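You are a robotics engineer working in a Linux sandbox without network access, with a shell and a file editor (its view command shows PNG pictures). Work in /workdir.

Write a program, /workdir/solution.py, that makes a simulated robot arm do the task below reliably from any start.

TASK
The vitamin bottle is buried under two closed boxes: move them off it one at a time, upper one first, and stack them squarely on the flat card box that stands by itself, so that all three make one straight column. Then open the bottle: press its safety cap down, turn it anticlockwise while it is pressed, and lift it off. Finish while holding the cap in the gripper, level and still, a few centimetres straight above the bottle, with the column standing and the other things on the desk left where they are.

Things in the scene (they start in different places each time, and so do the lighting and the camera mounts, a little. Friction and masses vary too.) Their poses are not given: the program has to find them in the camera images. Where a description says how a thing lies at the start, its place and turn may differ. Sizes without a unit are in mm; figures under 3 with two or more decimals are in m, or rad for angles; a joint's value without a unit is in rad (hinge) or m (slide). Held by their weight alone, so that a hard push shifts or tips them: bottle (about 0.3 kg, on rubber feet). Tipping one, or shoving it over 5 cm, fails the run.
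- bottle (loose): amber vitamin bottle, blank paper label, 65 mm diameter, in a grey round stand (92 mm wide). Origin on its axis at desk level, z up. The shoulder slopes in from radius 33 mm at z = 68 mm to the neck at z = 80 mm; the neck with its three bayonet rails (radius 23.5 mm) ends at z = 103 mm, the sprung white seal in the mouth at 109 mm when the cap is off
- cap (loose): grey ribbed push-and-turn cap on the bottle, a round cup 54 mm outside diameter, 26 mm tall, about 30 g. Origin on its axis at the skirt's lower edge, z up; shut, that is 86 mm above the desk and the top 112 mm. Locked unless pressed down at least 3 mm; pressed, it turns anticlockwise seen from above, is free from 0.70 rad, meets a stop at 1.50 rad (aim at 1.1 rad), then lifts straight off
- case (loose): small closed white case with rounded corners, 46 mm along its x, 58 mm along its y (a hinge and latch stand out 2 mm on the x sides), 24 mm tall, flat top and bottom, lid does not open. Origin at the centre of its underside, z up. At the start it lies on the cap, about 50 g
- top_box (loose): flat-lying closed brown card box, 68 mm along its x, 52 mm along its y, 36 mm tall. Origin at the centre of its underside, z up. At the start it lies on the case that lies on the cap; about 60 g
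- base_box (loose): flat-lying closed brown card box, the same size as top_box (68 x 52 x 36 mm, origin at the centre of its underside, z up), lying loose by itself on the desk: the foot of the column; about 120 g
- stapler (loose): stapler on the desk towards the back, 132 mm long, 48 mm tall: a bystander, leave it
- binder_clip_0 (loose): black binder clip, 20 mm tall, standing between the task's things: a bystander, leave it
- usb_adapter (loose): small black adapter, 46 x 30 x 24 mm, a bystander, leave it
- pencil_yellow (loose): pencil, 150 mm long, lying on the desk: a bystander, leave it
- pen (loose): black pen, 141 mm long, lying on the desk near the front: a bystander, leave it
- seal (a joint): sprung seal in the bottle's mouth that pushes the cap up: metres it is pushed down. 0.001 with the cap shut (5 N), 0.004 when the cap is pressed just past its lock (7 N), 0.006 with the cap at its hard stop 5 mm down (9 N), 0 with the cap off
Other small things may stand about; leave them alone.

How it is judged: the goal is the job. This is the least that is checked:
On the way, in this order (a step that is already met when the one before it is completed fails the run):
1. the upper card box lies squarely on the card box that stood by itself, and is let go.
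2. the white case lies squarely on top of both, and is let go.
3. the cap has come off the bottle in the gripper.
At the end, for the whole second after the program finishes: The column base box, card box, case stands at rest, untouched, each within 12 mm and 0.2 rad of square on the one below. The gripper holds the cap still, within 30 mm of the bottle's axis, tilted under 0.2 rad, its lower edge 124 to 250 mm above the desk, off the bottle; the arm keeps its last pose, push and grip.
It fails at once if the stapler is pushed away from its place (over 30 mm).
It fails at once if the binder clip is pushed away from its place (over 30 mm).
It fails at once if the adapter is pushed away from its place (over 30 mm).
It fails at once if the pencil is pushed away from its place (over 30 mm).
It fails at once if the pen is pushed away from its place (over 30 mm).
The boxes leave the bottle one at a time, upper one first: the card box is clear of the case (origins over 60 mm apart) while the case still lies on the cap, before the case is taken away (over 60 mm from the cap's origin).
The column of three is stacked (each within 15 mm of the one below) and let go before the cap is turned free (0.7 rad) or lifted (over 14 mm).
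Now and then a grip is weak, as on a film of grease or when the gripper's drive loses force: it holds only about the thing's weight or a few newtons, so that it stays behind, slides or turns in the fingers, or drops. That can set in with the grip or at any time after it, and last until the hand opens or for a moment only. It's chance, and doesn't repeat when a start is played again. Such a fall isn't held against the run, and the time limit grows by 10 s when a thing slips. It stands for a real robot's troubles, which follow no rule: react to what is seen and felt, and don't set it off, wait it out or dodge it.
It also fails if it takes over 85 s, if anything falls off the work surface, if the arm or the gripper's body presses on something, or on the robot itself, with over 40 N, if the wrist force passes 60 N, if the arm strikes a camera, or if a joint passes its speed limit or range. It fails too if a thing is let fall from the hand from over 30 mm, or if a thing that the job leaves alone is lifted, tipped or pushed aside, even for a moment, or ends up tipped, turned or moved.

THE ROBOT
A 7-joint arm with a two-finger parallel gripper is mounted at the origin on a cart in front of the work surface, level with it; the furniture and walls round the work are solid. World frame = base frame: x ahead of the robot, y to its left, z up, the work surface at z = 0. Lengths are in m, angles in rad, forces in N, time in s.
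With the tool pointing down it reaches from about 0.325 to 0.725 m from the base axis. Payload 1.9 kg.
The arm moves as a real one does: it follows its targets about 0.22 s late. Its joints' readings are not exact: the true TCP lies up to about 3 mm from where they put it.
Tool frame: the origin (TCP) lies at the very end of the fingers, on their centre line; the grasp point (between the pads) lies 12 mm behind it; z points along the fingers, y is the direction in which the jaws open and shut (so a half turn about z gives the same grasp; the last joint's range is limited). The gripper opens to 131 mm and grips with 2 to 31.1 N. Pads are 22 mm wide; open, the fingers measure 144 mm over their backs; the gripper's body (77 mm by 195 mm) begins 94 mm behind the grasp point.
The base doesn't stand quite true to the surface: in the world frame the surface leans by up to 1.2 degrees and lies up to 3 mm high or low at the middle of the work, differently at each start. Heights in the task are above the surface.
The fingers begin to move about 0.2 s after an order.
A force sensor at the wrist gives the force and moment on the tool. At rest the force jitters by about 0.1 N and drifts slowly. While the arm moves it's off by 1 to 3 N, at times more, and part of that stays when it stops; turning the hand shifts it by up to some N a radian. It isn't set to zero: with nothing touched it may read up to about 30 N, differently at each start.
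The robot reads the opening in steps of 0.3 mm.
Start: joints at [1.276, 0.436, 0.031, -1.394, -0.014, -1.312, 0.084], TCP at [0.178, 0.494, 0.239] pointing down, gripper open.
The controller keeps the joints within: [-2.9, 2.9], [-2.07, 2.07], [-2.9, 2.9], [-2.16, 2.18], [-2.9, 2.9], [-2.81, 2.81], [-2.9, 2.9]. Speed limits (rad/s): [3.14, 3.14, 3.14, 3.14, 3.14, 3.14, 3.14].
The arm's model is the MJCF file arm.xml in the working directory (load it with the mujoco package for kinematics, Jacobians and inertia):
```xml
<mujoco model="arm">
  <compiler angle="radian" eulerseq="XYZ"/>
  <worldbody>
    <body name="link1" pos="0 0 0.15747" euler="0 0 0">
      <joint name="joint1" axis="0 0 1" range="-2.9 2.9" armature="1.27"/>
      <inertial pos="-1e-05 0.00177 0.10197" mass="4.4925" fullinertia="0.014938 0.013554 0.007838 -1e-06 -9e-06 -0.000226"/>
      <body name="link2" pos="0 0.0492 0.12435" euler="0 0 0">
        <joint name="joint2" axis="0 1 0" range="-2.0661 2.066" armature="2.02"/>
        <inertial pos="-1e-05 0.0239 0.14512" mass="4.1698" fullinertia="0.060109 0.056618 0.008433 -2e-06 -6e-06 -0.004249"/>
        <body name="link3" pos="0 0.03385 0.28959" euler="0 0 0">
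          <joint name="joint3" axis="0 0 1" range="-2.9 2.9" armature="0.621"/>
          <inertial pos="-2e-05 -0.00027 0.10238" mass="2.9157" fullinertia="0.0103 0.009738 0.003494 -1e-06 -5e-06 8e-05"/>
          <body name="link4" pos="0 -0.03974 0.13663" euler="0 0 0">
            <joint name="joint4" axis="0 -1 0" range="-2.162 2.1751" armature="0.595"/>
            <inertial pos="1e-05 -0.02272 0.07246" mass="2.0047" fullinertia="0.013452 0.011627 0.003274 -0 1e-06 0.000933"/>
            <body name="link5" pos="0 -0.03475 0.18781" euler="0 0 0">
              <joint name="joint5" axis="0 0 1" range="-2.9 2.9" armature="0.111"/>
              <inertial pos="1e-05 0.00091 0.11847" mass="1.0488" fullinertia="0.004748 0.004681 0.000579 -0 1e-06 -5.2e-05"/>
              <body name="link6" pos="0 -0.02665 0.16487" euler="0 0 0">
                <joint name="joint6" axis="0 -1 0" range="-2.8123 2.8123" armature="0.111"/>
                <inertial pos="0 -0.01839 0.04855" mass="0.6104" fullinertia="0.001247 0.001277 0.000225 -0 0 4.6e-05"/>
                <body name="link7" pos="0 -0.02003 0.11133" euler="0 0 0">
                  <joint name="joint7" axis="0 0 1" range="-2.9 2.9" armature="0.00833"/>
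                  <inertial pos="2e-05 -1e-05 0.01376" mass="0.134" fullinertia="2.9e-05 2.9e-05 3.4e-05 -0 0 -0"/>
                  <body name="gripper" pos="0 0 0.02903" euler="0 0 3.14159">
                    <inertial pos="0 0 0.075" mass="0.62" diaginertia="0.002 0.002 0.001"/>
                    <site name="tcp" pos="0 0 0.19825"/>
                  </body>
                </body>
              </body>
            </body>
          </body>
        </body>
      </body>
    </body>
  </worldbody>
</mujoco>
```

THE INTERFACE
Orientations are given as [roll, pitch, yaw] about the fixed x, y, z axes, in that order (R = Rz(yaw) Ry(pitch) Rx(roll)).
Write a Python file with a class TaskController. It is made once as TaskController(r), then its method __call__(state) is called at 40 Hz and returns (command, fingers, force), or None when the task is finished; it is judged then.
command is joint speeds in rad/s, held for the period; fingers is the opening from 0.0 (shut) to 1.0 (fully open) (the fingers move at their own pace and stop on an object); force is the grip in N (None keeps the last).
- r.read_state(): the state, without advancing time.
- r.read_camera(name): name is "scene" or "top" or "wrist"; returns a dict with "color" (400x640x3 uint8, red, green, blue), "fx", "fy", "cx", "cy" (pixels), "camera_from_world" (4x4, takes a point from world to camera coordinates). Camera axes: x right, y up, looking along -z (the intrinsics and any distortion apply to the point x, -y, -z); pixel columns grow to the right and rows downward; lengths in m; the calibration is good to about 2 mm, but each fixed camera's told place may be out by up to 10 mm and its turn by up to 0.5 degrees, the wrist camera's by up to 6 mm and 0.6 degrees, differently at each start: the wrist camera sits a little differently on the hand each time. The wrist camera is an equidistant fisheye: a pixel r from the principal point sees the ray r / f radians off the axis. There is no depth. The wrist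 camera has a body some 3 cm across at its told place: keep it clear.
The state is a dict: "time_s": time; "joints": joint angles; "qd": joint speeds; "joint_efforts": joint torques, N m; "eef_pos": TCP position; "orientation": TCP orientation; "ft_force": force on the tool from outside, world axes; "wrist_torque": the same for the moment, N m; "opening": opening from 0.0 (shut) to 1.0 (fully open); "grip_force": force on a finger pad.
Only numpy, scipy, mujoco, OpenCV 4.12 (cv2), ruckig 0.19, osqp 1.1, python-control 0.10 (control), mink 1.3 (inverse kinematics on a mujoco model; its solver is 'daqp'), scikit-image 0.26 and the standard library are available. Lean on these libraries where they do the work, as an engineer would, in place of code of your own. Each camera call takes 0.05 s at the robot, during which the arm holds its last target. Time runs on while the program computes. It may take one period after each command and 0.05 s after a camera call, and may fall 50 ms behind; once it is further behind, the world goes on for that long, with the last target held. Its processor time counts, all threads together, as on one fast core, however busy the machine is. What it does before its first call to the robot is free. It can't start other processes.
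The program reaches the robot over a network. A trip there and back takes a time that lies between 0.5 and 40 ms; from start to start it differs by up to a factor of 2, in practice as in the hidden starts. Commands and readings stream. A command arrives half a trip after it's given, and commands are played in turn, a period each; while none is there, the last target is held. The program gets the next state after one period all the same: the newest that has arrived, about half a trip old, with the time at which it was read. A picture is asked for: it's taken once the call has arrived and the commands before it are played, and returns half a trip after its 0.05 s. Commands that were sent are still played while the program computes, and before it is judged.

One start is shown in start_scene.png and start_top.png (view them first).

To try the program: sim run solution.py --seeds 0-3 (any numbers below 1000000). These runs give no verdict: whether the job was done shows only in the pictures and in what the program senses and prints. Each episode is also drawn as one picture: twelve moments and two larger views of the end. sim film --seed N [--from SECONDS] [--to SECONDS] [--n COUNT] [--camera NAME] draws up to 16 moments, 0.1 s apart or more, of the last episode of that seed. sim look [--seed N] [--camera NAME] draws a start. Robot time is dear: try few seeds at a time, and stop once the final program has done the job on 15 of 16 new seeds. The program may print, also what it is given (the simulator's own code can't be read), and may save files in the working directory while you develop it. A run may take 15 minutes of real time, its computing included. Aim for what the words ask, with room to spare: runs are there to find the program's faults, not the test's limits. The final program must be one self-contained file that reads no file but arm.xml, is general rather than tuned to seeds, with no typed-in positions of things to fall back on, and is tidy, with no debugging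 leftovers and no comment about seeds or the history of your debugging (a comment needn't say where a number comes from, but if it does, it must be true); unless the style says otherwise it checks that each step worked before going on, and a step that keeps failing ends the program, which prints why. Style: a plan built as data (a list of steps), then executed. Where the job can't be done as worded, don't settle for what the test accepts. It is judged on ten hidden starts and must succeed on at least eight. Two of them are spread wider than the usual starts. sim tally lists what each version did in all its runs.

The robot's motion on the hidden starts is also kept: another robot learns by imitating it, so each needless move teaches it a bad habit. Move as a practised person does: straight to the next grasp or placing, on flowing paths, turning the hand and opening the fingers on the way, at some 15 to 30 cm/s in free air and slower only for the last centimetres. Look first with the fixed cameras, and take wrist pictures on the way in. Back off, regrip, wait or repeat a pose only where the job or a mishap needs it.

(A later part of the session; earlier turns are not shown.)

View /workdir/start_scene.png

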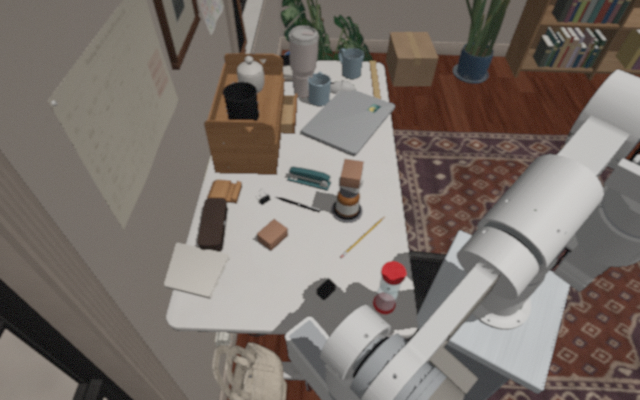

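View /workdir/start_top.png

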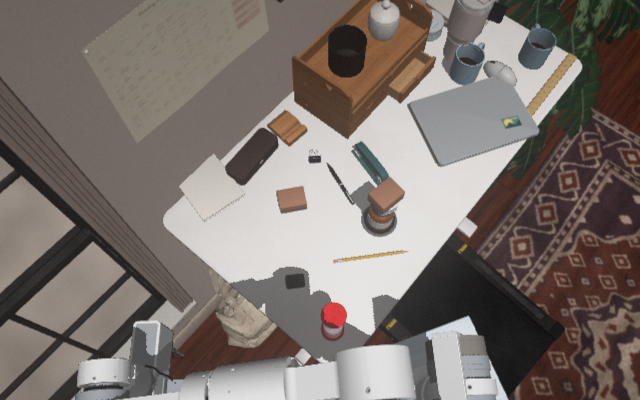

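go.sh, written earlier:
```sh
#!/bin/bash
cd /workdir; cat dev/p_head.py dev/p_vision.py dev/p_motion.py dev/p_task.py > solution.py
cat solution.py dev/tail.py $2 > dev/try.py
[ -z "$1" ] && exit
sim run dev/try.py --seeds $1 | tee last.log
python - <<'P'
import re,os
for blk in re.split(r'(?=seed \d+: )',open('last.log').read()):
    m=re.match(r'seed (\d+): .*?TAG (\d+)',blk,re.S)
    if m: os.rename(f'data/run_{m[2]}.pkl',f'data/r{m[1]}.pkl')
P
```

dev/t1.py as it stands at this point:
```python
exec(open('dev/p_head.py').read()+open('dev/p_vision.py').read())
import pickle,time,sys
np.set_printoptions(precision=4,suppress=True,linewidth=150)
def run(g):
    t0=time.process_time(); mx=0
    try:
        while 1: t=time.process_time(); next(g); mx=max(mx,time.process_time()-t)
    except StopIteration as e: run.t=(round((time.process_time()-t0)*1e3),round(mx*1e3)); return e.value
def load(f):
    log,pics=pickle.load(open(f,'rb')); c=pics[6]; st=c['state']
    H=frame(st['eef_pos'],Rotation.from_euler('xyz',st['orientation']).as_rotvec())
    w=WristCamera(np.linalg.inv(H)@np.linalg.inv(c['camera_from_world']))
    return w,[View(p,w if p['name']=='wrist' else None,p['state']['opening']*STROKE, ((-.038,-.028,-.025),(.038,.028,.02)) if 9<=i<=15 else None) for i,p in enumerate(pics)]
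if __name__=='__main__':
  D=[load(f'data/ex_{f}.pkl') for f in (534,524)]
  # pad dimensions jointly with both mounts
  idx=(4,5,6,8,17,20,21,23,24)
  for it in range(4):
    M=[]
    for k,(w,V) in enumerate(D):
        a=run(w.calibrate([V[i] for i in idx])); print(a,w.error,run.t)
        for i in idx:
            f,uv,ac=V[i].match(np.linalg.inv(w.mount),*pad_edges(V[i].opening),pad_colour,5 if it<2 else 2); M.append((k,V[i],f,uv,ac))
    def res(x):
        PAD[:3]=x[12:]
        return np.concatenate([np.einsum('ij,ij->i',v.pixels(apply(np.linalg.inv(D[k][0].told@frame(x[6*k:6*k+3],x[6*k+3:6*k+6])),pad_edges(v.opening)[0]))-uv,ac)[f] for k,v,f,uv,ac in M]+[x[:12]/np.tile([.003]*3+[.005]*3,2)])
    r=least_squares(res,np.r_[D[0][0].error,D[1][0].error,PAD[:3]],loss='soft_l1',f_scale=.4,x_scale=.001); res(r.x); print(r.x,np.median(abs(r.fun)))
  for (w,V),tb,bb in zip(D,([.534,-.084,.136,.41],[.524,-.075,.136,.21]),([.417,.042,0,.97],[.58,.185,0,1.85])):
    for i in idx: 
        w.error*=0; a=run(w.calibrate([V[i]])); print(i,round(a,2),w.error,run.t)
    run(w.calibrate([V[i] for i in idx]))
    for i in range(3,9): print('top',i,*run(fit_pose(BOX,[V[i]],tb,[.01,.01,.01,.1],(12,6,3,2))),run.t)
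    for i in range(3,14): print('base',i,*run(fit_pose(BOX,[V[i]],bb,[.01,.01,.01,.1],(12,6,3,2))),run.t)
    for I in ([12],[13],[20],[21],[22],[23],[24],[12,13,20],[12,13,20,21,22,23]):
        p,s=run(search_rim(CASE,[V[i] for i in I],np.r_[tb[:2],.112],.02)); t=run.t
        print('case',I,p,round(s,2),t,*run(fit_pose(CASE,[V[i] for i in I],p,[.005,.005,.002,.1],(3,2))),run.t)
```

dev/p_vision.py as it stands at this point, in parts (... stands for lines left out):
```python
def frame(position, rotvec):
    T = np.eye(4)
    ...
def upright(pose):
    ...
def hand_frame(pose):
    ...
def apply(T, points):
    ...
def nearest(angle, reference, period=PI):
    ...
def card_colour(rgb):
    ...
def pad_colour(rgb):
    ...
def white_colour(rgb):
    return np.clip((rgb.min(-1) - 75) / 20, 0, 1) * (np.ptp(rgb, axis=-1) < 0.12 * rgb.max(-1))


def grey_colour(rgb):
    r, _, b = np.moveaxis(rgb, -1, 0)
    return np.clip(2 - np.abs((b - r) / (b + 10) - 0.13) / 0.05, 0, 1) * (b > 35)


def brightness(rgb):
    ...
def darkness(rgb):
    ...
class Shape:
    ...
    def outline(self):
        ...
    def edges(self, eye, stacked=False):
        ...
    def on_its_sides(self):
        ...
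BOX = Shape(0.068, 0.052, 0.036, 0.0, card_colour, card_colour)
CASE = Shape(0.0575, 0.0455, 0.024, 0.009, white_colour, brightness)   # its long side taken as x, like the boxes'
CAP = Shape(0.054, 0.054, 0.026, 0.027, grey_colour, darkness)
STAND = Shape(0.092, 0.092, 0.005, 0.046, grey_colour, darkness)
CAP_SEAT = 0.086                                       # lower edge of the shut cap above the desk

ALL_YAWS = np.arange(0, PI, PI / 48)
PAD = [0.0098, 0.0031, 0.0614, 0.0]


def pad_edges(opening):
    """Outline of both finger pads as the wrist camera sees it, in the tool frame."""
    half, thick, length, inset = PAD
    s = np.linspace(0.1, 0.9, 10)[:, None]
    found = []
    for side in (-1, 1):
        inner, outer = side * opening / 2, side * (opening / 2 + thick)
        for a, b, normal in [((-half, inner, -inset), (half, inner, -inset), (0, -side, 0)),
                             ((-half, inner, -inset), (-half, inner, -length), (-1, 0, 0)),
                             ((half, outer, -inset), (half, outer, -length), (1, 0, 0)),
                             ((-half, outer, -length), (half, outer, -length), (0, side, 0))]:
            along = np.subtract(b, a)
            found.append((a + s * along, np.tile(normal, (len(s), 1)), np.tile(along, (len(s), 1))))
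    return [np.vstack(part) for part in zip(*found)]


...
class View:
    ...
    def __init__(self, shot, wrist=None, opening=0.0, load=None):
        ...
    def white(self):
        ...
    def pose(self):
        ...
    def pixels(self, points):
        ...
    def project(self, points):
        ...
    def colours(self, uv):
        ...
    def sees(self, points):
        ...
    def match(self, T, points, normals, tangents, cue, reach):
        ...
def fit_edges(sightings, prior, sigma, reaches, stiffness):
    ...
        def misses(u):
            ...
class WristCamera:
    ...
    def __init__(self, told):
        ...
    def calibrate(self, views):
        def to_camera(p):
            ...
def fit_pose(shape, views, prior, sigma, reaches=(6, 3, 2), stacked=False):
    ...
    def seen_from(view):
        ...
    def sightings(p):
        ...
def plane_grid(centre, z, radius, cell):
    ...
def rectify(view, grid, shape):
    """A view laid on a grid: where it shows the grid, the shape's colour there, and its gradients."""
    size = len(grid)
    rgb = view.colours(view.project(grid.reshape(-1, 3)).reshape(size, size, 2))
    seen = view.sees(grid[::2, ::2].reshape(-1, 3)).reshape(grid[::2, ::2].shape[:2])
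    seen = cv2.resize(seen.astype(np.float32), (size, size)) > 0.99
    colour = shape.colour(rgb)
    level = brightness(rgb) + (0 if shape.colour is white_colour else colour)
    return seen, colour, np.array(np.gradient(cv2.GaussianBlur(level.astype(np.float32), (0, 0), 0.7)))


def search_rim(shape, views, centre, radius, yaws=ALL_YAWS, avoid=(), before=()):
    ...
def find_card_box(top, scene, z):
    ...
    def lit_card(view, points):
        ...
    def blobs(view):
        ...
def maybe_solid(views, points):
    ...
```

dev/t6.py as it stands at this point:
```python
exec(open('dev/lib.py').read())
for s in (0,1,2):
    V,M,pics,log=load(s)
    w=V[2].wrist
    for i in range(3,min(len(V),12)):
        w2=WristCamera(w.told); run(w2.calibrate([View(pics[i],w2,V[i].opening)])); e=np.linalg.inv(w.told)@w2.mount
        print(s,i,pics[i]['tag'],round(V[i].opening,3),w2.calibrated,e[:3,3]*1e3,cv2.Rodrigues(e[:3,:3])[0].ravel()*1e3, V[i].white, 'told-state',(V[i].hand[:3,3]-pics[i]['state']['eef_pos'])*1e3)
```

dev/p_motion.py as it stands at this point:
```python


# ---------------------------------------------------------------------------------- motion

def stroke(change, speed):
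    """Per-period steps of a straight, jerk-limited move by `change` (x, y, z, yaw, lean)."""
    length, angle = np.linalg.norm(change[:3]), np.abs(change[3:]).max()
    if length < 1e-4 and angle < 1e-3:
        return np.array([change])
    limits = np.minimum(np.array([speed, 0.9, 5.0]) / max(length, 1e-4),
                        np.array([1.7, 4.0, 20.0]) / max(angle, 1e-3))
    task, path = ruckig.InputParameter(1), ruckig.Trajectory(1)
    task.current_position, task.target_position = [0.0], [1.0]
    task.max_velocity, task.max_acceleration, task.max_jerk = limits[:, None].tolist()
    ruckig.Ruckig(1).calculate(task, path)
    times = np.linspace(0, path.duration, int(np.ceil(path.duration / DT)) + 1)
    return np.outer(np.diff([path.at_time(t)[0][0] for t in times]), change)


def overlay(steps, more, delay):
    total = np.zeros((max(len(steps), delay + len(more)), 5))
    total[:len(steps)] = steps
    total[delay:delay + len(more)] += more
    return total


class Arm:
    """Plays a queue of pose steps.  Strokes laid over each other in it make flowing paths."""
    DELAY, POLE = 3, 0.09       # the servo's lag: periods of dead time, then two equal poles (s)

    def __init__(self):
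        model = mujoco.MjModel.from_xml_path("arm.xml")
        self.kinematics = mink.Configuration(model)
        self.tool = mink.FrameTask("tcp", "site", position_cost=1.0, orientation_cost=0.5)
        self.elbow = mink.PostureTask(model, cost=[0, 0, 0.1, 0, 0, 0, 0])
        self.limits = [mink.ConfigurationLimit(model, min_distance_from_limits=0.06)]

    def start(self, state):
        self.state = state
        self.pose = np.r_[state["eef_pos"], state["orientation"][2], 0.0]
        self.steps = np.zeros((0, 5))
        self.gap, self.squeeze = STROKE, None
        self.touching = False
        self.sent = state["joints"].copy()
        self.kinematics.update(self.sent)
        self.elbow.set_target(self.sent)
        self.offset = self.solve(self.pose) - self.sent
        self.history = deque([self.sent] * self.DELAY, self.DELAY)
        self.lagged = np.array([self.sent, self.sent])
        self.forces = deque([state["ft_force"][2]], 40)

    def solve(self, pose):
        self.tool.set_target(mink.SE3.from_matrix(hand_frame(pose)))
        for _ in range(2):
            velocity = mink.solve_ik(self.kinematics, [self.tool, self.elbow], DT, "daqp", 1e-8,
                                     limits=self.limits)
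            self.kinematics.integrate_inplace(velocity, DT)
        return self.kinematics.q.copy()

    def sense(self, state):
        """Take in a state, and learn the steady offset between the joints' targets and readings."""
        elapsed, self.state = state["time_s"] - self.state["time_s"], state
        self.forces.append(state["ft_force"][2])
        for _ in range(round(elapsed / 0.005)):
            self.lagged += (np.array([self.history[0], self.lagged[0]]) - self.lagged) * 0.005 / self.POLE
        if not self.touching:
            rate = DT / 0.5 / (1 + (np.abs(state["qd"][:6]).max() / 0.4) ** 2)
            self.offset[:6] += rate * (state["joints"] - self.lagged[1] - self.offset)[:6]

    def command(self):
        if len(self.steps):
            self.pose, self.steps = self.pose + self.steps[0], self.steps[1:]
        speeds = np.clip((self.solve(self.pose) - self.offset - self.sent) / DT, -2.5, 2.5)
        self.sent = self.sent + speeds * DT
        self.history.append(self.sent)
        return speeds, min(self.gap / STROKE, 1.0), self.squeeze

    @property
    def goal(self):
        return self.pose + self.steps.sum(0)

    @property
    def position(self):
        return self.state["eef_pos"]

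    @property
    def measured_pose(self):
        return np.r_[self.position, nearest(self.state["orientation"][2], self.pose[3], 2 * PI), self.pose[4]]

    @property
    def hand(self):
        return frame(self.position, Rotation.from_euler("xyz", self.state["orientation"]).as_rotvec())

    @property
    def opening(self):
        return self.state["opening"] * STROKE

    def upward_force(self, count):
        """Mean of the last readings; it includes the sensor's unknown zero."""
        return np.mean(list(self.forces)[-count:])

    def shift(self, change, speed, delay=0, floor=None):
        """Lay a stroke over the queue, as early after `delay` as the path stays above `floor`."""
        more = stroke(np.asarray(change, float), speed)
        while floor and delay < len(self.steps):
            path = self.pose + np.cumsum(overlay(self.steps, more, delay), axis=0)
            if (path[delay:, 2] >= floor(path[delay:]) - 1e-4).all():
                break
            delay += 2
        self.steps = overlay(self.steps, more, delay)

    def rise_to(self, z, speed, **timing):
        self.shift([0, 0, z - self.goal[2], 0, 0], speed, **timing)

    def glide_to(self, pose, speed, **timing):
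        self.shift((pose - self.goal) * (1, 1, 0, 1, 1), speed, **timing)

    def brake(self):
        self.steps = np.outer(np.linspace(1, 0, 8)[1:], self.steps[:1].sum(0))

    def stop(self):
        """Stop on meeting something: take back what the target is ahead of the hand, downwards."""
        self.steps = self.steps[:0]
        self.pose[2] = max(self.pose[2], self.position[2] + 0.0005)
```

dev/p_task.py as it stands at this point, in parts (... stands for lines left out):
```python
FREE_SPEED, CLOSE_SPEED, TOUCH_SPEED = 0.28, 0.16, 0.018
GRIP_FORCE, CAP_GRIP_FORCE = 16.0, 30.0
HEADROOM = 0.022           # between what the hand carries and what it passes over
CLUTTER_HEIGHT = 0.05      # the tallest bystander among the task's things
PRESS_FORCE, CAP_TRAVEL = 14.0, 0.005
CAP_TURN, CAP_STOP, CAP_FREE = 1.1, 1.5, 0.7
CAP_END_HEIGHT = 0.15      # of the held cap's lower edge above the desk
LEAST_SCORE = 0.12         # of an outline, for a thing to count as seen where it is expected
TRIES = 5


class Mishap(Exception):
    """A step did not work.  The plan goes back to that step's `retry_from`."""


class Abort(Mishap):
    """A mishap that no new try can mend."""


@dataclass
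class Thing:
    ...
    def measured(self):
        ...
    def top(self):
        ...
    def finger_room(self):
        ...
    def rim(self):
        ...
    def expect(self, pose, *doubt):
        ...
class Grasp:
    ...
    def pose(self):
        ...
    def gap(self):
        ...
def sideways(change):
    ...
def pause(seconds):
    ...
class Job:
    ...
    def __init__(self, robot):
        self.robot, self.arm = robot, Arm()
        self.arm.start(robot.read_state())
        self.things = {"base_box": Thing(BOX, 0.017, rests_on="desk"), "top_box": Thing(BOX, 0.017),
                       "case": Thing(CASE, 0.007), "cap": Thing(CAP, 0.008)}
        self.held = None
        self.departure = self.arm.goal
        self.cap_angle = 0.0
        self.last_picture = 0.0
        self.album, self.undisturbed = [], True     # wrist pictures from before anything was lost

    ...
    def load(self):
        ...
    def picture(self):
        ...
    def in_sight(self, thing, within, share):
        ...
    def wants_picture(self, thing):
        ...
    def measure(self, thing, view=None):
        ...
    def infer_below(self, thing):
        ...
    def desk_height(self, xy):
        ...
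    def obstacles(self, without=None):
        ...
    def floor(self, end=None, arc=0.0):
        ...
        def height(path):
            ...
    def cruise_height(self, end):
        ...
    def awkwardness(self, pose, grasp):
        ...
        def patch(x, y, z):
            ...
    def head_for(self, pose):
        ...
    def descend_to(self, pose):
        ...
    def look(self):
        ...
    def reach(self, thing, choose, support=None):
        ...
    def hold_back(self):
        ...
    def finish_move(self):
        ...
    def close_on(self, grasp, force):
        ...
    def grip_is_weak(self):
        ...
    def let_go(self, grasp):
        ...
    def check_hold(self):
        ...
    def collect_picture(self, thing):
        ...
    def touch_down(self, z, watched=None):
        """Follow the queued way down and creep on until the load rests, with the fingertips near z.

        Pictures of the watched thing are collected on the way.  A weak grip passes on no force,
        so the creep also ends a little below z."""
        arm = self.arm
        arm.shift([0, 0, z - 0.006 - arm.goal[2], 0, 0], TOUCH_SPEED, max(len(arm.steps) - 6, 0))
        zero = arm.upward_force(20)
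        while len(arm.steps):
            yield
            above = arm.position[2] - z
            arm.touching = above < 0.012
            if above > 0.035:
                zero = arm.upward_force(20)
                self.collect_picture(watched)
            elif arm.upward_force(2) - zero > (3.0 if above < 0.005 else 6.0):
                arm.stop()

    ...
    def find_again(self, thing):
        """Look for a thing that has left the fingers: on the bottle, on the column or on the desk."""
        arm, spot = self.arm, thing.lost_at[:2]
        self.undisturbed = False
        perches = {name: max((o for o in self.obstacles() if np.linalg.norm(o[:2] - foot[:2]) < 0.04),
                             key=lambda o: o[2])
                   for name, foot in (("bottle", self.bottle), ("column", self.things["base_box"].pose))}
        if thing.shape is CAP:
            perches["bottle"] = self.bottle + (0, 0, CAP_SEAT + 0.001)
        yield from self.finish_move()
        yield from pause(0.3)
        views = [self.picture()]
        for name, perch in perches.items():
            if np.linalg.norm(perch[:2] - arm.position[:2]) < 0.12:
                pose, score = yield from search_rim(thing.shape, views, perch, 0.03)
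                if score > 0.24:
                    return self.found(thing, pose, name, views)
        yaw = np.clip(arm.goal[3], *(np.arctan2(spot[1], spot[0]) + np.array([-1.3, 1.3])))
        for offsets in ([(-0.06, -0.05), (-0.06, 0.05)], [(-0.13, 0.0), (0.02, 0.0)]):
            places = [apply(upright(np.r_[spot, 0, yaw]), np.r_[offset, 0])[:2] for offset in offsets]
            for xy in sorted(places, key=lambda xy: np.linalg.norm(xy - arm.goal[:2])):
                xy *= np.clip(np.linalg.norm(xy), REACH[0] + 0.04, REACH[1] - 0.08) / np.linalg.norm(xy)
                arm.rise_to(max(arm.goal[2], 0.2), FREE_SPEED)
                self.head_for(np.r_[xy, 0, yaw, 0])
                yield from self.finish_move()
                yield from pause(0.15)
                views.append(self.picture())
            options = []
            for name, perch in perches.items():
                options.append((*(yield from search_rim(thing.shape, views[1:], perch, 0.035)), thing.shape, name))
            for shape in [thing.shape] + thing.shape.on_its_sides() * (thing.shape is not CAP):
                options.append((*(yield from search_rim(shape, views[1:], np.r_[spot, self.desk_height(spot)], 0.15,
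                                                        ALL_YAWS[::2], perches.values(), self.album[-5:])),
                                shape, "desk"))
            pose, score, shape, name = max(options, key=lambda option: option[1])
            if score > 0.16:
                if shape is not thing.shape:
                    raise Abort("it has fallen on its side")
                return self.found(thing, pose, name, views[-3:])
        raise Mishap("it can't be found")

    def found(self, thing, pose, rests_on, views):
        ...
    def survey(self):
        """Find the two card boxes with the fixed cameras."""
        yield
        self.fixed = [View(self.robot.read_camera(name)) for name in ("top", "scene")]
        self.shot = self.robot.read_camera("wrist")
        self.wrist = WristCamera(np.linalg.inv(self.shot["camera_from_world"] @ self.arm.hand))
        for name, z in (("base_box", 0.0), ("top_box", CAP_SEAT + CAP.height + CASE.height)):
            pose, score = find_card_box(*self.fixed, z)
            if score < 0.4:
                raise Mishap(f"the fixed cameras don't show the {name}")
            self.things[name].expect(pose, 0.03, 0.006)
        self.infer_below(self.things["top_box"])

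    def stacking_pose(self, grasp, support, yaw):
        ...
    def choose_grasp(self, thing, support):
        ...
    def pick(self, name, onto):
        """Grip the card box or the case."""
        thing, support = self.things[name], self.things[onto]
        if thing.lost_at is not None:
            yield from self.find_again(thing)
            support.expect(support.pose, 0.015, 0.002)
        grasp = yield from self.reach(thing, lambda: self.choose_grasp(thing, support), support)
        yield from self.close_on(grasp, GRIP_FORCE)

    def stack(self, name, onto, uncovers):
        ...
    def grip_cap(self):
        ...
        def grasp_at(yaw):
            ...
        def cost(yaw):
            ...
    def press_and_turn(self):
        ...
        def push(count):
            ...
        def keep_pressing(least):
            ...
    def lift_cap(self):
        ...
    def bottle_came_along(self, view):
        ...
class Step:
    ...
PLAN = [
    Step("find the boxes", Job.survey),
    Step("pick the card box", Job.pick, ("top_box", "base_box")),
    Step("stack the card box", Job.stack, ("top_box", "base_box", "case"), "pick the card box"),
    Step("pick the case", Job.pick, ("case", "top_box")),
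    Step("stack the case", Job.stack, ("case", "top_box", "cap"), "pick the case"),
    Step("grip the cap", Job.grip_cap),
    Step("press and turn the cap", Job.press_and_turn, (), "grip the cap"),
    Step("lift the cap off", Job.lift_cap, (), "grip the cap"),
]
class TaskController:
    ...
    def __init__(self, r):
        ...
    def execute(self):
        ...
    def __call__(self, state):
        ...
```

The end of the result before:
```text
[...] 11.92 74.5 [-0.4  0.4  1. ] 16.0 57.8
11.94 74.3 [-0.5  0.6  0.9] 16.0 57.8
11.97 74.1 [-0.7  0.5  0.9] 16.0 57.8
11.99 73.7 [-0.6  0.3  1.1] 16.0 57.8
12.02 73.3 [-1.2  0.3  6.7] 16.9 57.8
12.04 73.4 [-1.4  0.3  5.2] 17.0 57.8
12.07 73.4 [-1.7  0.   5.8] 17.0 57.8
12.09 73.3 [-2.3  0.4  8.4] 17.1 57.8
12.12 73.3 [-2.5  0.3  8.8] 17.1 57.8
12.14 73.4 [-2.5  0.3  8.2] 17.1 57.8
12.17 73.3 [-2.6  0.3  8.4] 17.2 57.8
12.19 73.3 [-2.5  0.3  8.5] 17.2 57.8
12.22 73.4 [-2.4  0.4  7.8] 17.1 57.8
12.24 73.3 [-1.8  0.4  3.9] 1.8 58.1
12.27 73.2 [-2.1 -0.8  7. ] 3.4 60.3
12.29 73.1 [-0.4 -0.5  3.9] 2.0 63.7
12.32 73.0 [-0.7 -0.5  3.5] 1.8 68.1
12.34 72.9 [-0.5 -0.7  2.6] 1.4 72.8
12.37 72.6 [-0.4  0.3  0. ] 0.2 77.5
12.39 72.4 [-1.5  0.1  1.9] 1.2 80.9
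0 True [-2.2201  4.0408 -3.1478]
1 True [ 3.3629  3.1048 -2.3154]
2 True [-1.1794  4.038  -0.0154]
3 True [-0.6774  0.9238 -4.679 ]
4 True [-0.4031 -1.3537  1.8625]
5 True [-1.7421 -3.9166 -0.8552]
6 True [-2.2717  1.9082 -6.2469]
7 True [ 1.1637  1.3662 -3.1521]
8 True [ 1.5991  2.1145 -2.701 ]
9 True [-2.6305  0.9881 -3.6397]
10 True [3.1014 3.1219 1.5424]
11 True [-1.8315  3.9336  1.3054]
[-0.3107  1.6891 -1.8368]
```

```bash
cd /workdir; python - <<'E'
s=open('dev/p_vision.py').read()
s=s.replace("np.clip((rgb.min(-1) - 75) / 20, 0, 1) * (np.ptp(rgb, axis=-1) < 0.12 * rgb.max(-1))","np.clip((rgb.min(-1) - 60) / 15, 0, 1) * (np.ptp(rgb, axis=-1) < 0.12 * rgb.max(-1))")
s=s.replace("return np.clip(2 - np.abs((b - r) / (b + 10) - 0.13) / 0.05, 0, 1) * (b > 35)","return np.clip((b - r) / (b + 10) / 0.025, 0, 1) * (b > 38) * (b < 180) * (np.ptp(rgb, axis=-1) < 0.22 * b)")
s=s.replace("(0 if shape.colour is white_colour else colour)","(colour if shape.colour is card_colour else 0)")
open('dev/p_vision.py','w').write(s)
E
dev/go.sh; cat > dev/t12.py <<'E'
exec(open('dev/lib.py').read())
# run: (shape name, true pose, pictures where it is there, pictures where it is not)
T={900:[('box',[.4796,-.1435,.1314,.05],[3,4,5],[6,7,9]),('box',[.5415,.1025,-.003,1.52],[3,4,5,6,7],[]),('box',[.5415,.1027,.0333,1.51],[8,9],[]),('case',[.4784,-.1435,.1074,1.93],[6,7,9],[]),('case',[.5425,.1154,.0663,1.51],[10,11],[8,9])],
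901:[('box',[.422,.170,.1316,2.02],[3,4],[5,6]),('box',[.449,.0067,-.003,.2],[3,4,5,6,7],[]),('case',[.4206,.171,.108,.61],[5,6,7,8,9],[10,11,12,13]),('cap',[.4174,.1706,.0826,0],[10,11,12,13],[]),('case',[.450,.0064,.069,.2],[10,11,12],[8,9])],
902:[('box',[.5926,-.1317,.1277,1.72],[4,5],[10]),('box',[.451,.078,-.006,.58],[3,4,5,6,7,8],[]),('case',[.5886,-.1313,.1045,.13],[6,7,8,9,10],[12,13]),('cap',[.5925,-.1307,.0783,0],[12,13],[])],
903:[('box',[.5375,.1984,.131,1.81],[3,4],[5,9]),('box',[.411,-.142,-.004,1.47],[5,6,7],[]),('box',[.411,-.142,.031,1.47],[8,20],[]),('case',[.5376,.1968,.107,3.01],[5,6,9,10,11,12,13,14,15,16,17,18,19],[28,29,30,31,32]),('case',[.410,-.139,.066,1.49],[21,22,23,24,25,27],[8,20]),('cap',[.5376,.195,.081,0],[28,29,30,31,32],[])],
904:[('box',[.5394,-.0859,.134,.4],[3,4,5],[8]),('case',[.5415,-.0864,.110,1.62],[7,8],[10,11,12]),('cap',[.544,-.0865,.083,0],[10,11,12],[]),('case',[.4246,.0408,.0708,.95],[9,10],[6,7,8])]}
S=dict(box=BOX,case=CASE,cap=CAP)
for s,L in T.items():
    V,M,pics,log=load(s)
    for n,p,yes,no in L:
        p=np.array(p); sh=S[n]; rim=apply(upright(p),sh.outline[0]+(0,0,sh.height)); o=''
        for i in yes+[None]+no:
            if i is None: o+=' || NO:'; continue
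            share=V[i].sees(rim).mean()
            if share<.3: continue
            q,sc=run(search_rim(sh,[V[i]],p[:3]+(.002,-.002,0),.014))
            o+=f' [{i} {share:.1f} s={sc:.2f} d={np.linalg.norm(q[:2]-p[:2])*1e3:.0f}'+(' YAW' if n!='cap' and abs(nearest(q[3]-p[3],0))>.15 else '')+']'
        print(s,n,o)
E
python dev/t12.py
```

```text
900 box  [3 0.5 s=0.10 d=8 YAW] [4 1.0 s=0.43 d=4] [5 0.9 s=0.32 d=1] || NO: [6 0.9 s=-0.50 d=5 YAW] [7 1.0 s=-0.48 d=6 YAW] [9 0.8 s=-0.32 d=16 YAW]
900 box  [3 1.0 s=0.35 d=4] [4 1.0 s=0.52 d=1] [5 1.0 s=0.51 d=4] [6 1.0 s=0.50 d=4] [7 0.5 s=0.26 d=3] || NO:
900 box  [8 1.0 s=0.27 d=2] [9 1.0 s=0.49 d=4] || NO:
900 case  [6 0.9 s=0.32 d=0] [7 1.0 s=0.23 d=1] [9 0.8 s=0.23 d=0] || NO:
900 case  [10 0.9 s=0.28 d=1] [11 1.0 s=0.27 d=3] || NO: [8 1.0 s=-0.14 d=12] [9 1.0 s=-0.17 d=11 YAW]
901 box  [3 1.0 s=0.46 d=1] [4 1.0 s=0.51 d=0] || NO: [5 0.8 s=-0.50 d=5 YAW] [6 1.0 s=-0.57 d=9 YAW]
901 box  [3 0.6 s=0.18 d=2] [4 1.0 s=0.44 d=1] [5 0.5 s=0.18 d=0] [6 0.5 s=0.20 d=0] [7 0.4 s=0.21 d=0] || NO:
901 case  [5 0.9 s=0.31 d=1] [6 1.0 s=0.29 d=1] [7 1.0 s=0.45 d=1] [9 1.0 s=0.30 d=1] || NO: [11 0.6 s=-0.17 d=14 YAW] [12 1.0 s=-0.29 d=12 YAW] [13 1.0 s=-0.18 d=13 YAW]
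901 cap  [11 1.0 s=0.20 d=1] [12 1.0 s=0.28 d=1] [13 1.0 s=0.29 d=0] || NO:
901 case  [10 1.0 s=0.34 d=0] [11 1.0 s=0.44 d=1] [12 0.7 s=0.26 d=1] || NO: [8 1.0 s=-0.35 d=10] [9 1.0 s=-0.29 d=8]
902 box  [4 1.0 s=0.23 d=1] [5 1.0 s=0.50 d=0] || NO: [10 1.0 s=-0.61 d=10 YAW]
902 box  [3 1.0 s=0.36 d=5] [4 1.0 s=0.43 d=0] [5 0.9 s=0.41 d=1] [6 1.0 s=0.41 d=2] [7 0.7 s=0.29 d=2] || NO:
902 case  [6 0.7 s=0.26 d=2] [7 0.9 s=0.28 d=1] [8 1.0 s=0.42 d=3] [10 1.0 s=0.29 d=5] || NO: [12 0.9 s=0.11 d=11 YAW] [13 1.0 s=0.02 d=5 YAW]
902 cap  [12 1.0 s=0.29 d=1] [13 1.0 s=0.31 d=1] || NO:
903 box  [3 1.0 s=0.37 d=4] [4 0.9 s=0.24 d=1] || NO: [5 0.9 s=-0.55 d=8 YAW] [9 0.9 s=-0.49 d=13 YAW]
903 box  [5 1.0 s=0.21 d=4] [6 1.0 s=0.26 d=3] [7 0.8 s=0.26 d=2] || NO:
903 box  [8 1.0 s=0.21 d=1] [20 0.6 s=0.16 d=4] || NO:
903 case  [5 0.9 s=0.17 d=1] [6 1.0 s=0.27 d=1] [9 1.0 s=0.31 d=0] [10 1.0 s=0.31 d=1] [11 1.0 s=0.35 d=0] [12 1.0 s=0.40 d=3] [13 1.0 s=0.21 d=1] [14 1.0 s=0.31 d=1] [15 1.0 s=0.34 d=0] [16 1.0 s=0.31 d=1] [17 1.0 s=0.28 d=1] [18 1.0 s=0.43 d=1] [19 1.0 s=0.27 d=0] || NO: [28 1.0 s=-0.29 d=12 YAW] [29 1.0 s=-0.30 d=17] [30 1.0 s=-0.29 d=14 YAW] [31 1.0 s=0.11 d=11 YAW] [32 1.0 s=0.07 d=2 YAW]
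903 case  [21 1.0 s=0.24 d=1] [22 1.0 s=0.28 d=1] [23 1.0 s=0.45 d=1] [24 1.0 s=0.29 d=1] [25 1.0 s=0.28 d=2] [27 1.0 s=0.23 d=4] || NO: [8 1.0 s=-0.26 d=15 YAW] [20 0.6 s=-0.20 d=12 YAW]
903 cap  [28 1.0 s=0.30 d=1] [29 1.0 s=0.26 d=1] [30 1.0 s=0.26 d=1] [31 1.0 s=0.33 d=2] [32 1.0 s=0.19 d=0] || NO:
904 box  [3 1.0 s=0.49 d=2] [4 1.0 s=0.46 d=1] [5 1.0 s=0.45 d=1] || NO: [8 1.0 s=-0.54 d=2 YAW]
904 case  [7 1.0 s=0.21 d=6 YAW] [8 1.0 s=0.35 d=1] || NO: [10 0.8 s=0.08 d=7 YAW] [11 1.0 s=0.07 d=4] [12 0.8 s=-0.17 d=11 YAW]
904 cap  [10 1.0 s=0.25 d=1] [11 1.0 s=0.28 d=2] [12 1.0 s=0.28 d=0] || NO:
904 case  [9 1.0 s=0.31 d=0] [10 1.0 s=0.36 d=1] || NO: [6 1.0 s=-0.32 d=10] [7 1.0 s=-0.32 d=7] [8 1.0 s=-0.40 d=15]
```

```bash
cd /workdir; python - <<'E'
s=open('dev/p_vision.py').read()
s=s.replace("PAD = [0.0098, 0.0031, 0.0614, 0.0]\n","")
s=s.replace("    half, thick, length, inset = PAD\n","    half, thick, inset, length = 0.0098, 0.0031, 0.0035, 0.0649\n")
open('dev/p_vision.py','w').write(s)
s=open('dev/p_motion.py').read()
s=s.replace('''"""Stop on meeting something: take back what the target is ahead of the hand, downwards."""''','''"""Stop on meeting something below, and ease off so that the lagging arm doesn't press on."""''').replace("self.position[2] + 0.0005","self.position[2] + 0.002")
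open('dev/p_motion.py','w').write(s)
s=open('dev/p_task.py').read()
s=s.replace("Thing(CASE, 0.007)","Thing(CASE, 0.009)").replace("Thing(BOX, 0.017, rests_on=\"desk\")","Thing(BOX, 0.017, \"desk\")")
s=s.replace("z - 0.006 - arm.goal[2]","z - 0.005 - arm.goal[2]")
s=s.replace("LEAST_SCORE = 0.12 ","LEAST_SCORE = 0.14 ").replace("if score > 0.24:","if score > 0.2:")
s=s.replace('''        for name, z in (("base_box", 0.0)''','''        for _ in self.wrist.calibrate([View(self.shot, self.wrist, self.arm.opening)]):
            pass
        for name, z in (("base_box", 0.0)''')
s=s.replace('''    """A step did not work.  The plan goes back to that step's `retry_from`."""
''','''    """A step did not work.  The plan goes back to the pick of `restack`, or else to `retry_from`."""
''') if 0 else s
s=s.replace('''            yield from self.find_again(thing)
            support.expect(support.pose, 0.015, 0.002)
''','''            yield from self.find_again(thing)
            if thing.rests_on != "column":      # in falling it may have knocked its support
                support.expect(support.pose, 0.018, 0.0015)
''')
open('dev/p_task.py','w').write(s)
E
dev/go.sh 0; dev/go.sh 3; dev/go.sh 5
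```

```text
seed 0: ran (20.0 s)
  peaks (forces smoothed over 0.04 s; joint_speed as a share of its limit): {'wrist_N': 17.14, 'joint_speed': 0.67}
  printed:
      1.64 base_box ok=True n=1 score=0.33 agree=0.98 from=0.25 [537.72, 99.32, -1.58, 1.52]
      2.31 top_box ok=True n=1 score=0.37 agree=0.93 from=0.26 [475.86, -143.69, 135.12, 0.05]
      2.51 base_box ok=True n=2 score=0.52 agree=0.92 from=0.10 [540.76, 101.62, -1.59, 1.51]
      3.26 top_box ok=True n=2 score=0.27 agree=0.98 from=0.06 [479.39, -143.61, 134.2, 0.04]
      contact -0.9
      6.66 case ok=True n=2 score=0.28 agree=0.30 from=0.09 [478.06, -143.51, 110.22, -1.21]
      7.03 top_box ok=True n=1 score=0.28 agree=0.75 from=0.08 [541.92, 104.32, 33.92, -1.62]
    top_box lies on base_box, 2.9 mm and 0.01 rad from square
      8.80 case ok=True n=3 score=0.26 agree=0.24 from=0.08 [478.13, -143.66, 110.23, -1.21]
      contact 0.9
      12.27 case ok=True n=1 score=0.33 agree=0.44 from=0.07 [544.06, 104.3, 70.8, -1.62]
    case lies on top_box, 2.1 mm and 0.00 rad from square
      13.91 cap ok=True n=1 score=0.29 agree=0.63 from=0.07 [480.56, -145.51, 84.18, -1.21]
      stand [(np.float64(-0.5), np.float64(1.0)), (np.float64(13.6), np.float64(0.59))] 13.9
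    the cap is held 149 mm above the desk, 0.5 mm from the bottle's axis (0.4 0.53)
    Done after 18.7 s.
    mount [-2.2  3.3  0.1] True
    TAG 754812
seed 0 drawn, picture: /workdir/pics/film_23_0.png
1 run
seed 3: ran (21.11 s)
  peaks (forces smoothed over 0.04 s; joint_speed as a share of its limit): {'wrist_N': 15.88, 'joint_speed': 0.5}
  printed:
      1.35 top_box ok=True n=1 score=0.29 agree=0.98 from=0.26 [533.9, 196.29, 134.05, 1.81]
      2.34 top_box ok=True n=2 score=0.20 agree=0.86 from=0.05 [537.32, 198.39, 132.96, 1.81]
      5.03 base_box ok=True n=1 score=0.21 agree=0.81 from=0.12 [408.48, -143.56, -2.74, 1.48]
      contact -4.0
      6.72 case ok=True n=3 score=0.17 agree=0.31 from=0.28 [538.49, 198.5, 108.99, 2.99]
      7.10 top_box ok=True n=1 score=0.28 agree=0.71 from=0.07 [408.77, -143.78, 30.01, 1.48]
    top_box lies on base_box, 0.4 mm and 0.01 rad from square
      9.04 case ok=True n=4 score=0.18 agree=0.30 from=0.04 [537.96, 198.43, 109.08, 3.0]
      contact -0.5
      12.89 case ok=True n=1 score=0.30 agree=0.33 from=0.07 [404.83, -145.27, 65.54, 1.48]
    case lies on top_box, 4.2 mm and 0.00 rad from square
      14.91 cap ok=True n=1 score=0.29 agree=0.68 from=0.07 [537.89, 194.61, 83.01, 3.0]
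      stand [(np.float64(-0.5), np.float64(1.0)), (np.float64(14.3), np.float64(0.64))] 14.7
    the cap is held 150 mm above the desk, 0.4 mm from the bottle's axis (0.1 0.60)
    Done after 19.8 s.
    mount [-0.7  0.2 -1.5] True
    TAG 848500
seed 3 drawn, picture: /workdir/pics/film_24_3.png
1 run
seed 5: ran (38.13 s)
  peaks (forces smoothed over 0.04 s; joint_speed as a share of its limit): {'wrist_N': 8.16, 'joint_speed': 0.53}
  printed:
      1.61 top_box ok=True n=1 score=0.31 agree=0.84 from=0.27 [545.35, 84.9, 136.67, 1.56]
      2.62 top_box ok=True n=2 score=0.20 agree=0.98 from=0.04 [549.58, 86.48, 133.49, 1.55]
      2.78 base_box ok=True n=1 score=0.37 agree=0.89 from=0.28 [545.29, -188.32, -0.66, 1.35]
      4.97 base_box ok=True n=2 score=0.31 agree=0.96 from=0.08 [549.55, -191.52, -3.94, 1.36]
      contact -2.9
      6.64 case ok=True n=2 score=0.23 agree=0.32 from=0.23 [554.69, 89.89, 109.51, 0.17]
      7.02 top_box ok=True n=1 score=0.26 agree=0.99 from=0.07 [549.68, -192.45, 28.8, 1.36]
    top_box lies on base_box, 0.9 mm and 0.00 rad from square
      8.66 case ok=True n=3 score=0.20 agree=0.31 from=0.10 [554.5, 89.9, 109.49, 0.17]
      contact -1.2
      12.30 case ok=True n=1 score=0.27 agree=0.30 from=0.06 [551.66, -195.71, 63.58, 1.41]
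    case lies on top_box, 3.8 mm and 0.05 rad from square
      13.97 cap ok=False n=0 score=-0.29 agree=0.00 from=inf [554.5, 89.9, 83.49, 0.17]
      14.18 cap ok=False n=0 score=-0.27 agree=0.00 from=inf [554.5, 89.9, 83.49, 0.17]
    14.3 s, grip the cap: it is not where it should be
        search h=0.026 r=0.03 n=1 -> -0.39 [550.0, 91.4, 84.49, 0.0]
        search h=0.026 r=0.035 n=2 -> -0.35 [547.5, 89.9, 84.49, 0.0]
        search h=0.026 r=0.035 n=2 -> -0.61 [553.41, -179.96, 87.58, 0.0]
        search h=0.026 r=0.15 n=2 -> -0.22 [704.5, -34.1, -2.56, 0.0]
        search h=0.026 r=0.035 n=4 -> -0.35 [549.25, 91.65, 84.49, 0.0]
        search h=0.026 r=0.035 n=4 -> -0.62 [542.91, -174.71, 87.58, 0.0]
        search h=0.026 r=0.15 n=4 -> -0.59 [580.5, 23.9, -2.56, 0.0]
    20.1 s, grip the cap: it can't be found
        search h=0.026 r=0.03 n=1 -> -0.39 [550.0, 91.4, 84.49, 0.0]
        search h=0.026 r=0.035 n=2 -> -0.35 [547.5, 89.9, 84.49, 0.0]
        search h=0.026 r=0.035 n=2 -> -0.60 [553.41, -179.96, 87.58, 0.0]
        search h=0.026 r=0.15 n=2 -> -0.22 [704.5, -36.1, -2.56, 0.0]
        search h=0.026 r=0.035 n=4 -> -0.36 [549.25, 89.9, 84.49, 0.0]
        search h=0.026 r=0.035 n=4 -> -0.62 [542.91, -174.71, 87.58, 0.0]
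        search h=0.026 r=0.15 n=4 -> -0.59 [580.5, 23.9, -2.56, 0.0]
    25.7 s, grip the cap: it can't be found
        search h=0.026 r=0.03 n=1 -> -0.39 [550.0, 91.4, 84.49, 0.0]
        search h=0.026 r=0.035 n=2 -> -0.35 [547.5, 89.9, 84.49, 0.0]
        search h=0.026 r=0.035 n=2 -> -0.61 [553.41, -179.96, 87.58, 0.0]
        search h=0.026 r=0.15 n=2 -> -0.22 [704.5, -36.1, -2.56, 0.0]
        search h=0.026 r=0.035 n=4 -> -0.35 [549.25, 89.9, 84.49, 0.0]
        search h=0.026 r=0.035 n=4 -> -0.62 [542.91, -174.71, 87.58, 0.0]
        search h=0.026 r=0.15 n=4 -> -0.60 [580.5, 23.9, -2.56, 0.0]
    31.2 s, grip the cap: it can't be found
        search h=0.026 r=0.03 n=1 -> -0.40 [550.0, 91.4, 84.49, 0.0]
        search h=0.026 r=0.035 n=2 -> -0.35 [547.5, 89.9, 84.49, 0.0]
        search h=0.026 r=0.035 n=2 -> -0.60 [553.41, -179.96, 87.58, 0.0]
        search h=0.026 r=0.15 n=2 -> -0.22 [704.5, -36.1, -2.56, 0.0]
        search h=0.026 r=0.035 n=4 -> -0.35 [549.25, 89.9, 84.49, 0.0]
        search h=0.026 r=0.035 n=4 -> -0.62 [542.91, -174.71, 87.58, 0.0]
        search h=0.026 r=0.15 n=4 -> -0.59 [580.5, 23.9, -2.56, 0.0]
    36.8 s, grip the cap: it can't be found
    Giving up on the step 'grip the cap'.
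    mount [-1.7 -4.6  2.3] True
    TAG 958889
seed 5 drawn, picture: /workdir/pics/film_25_5.png
1 run
```

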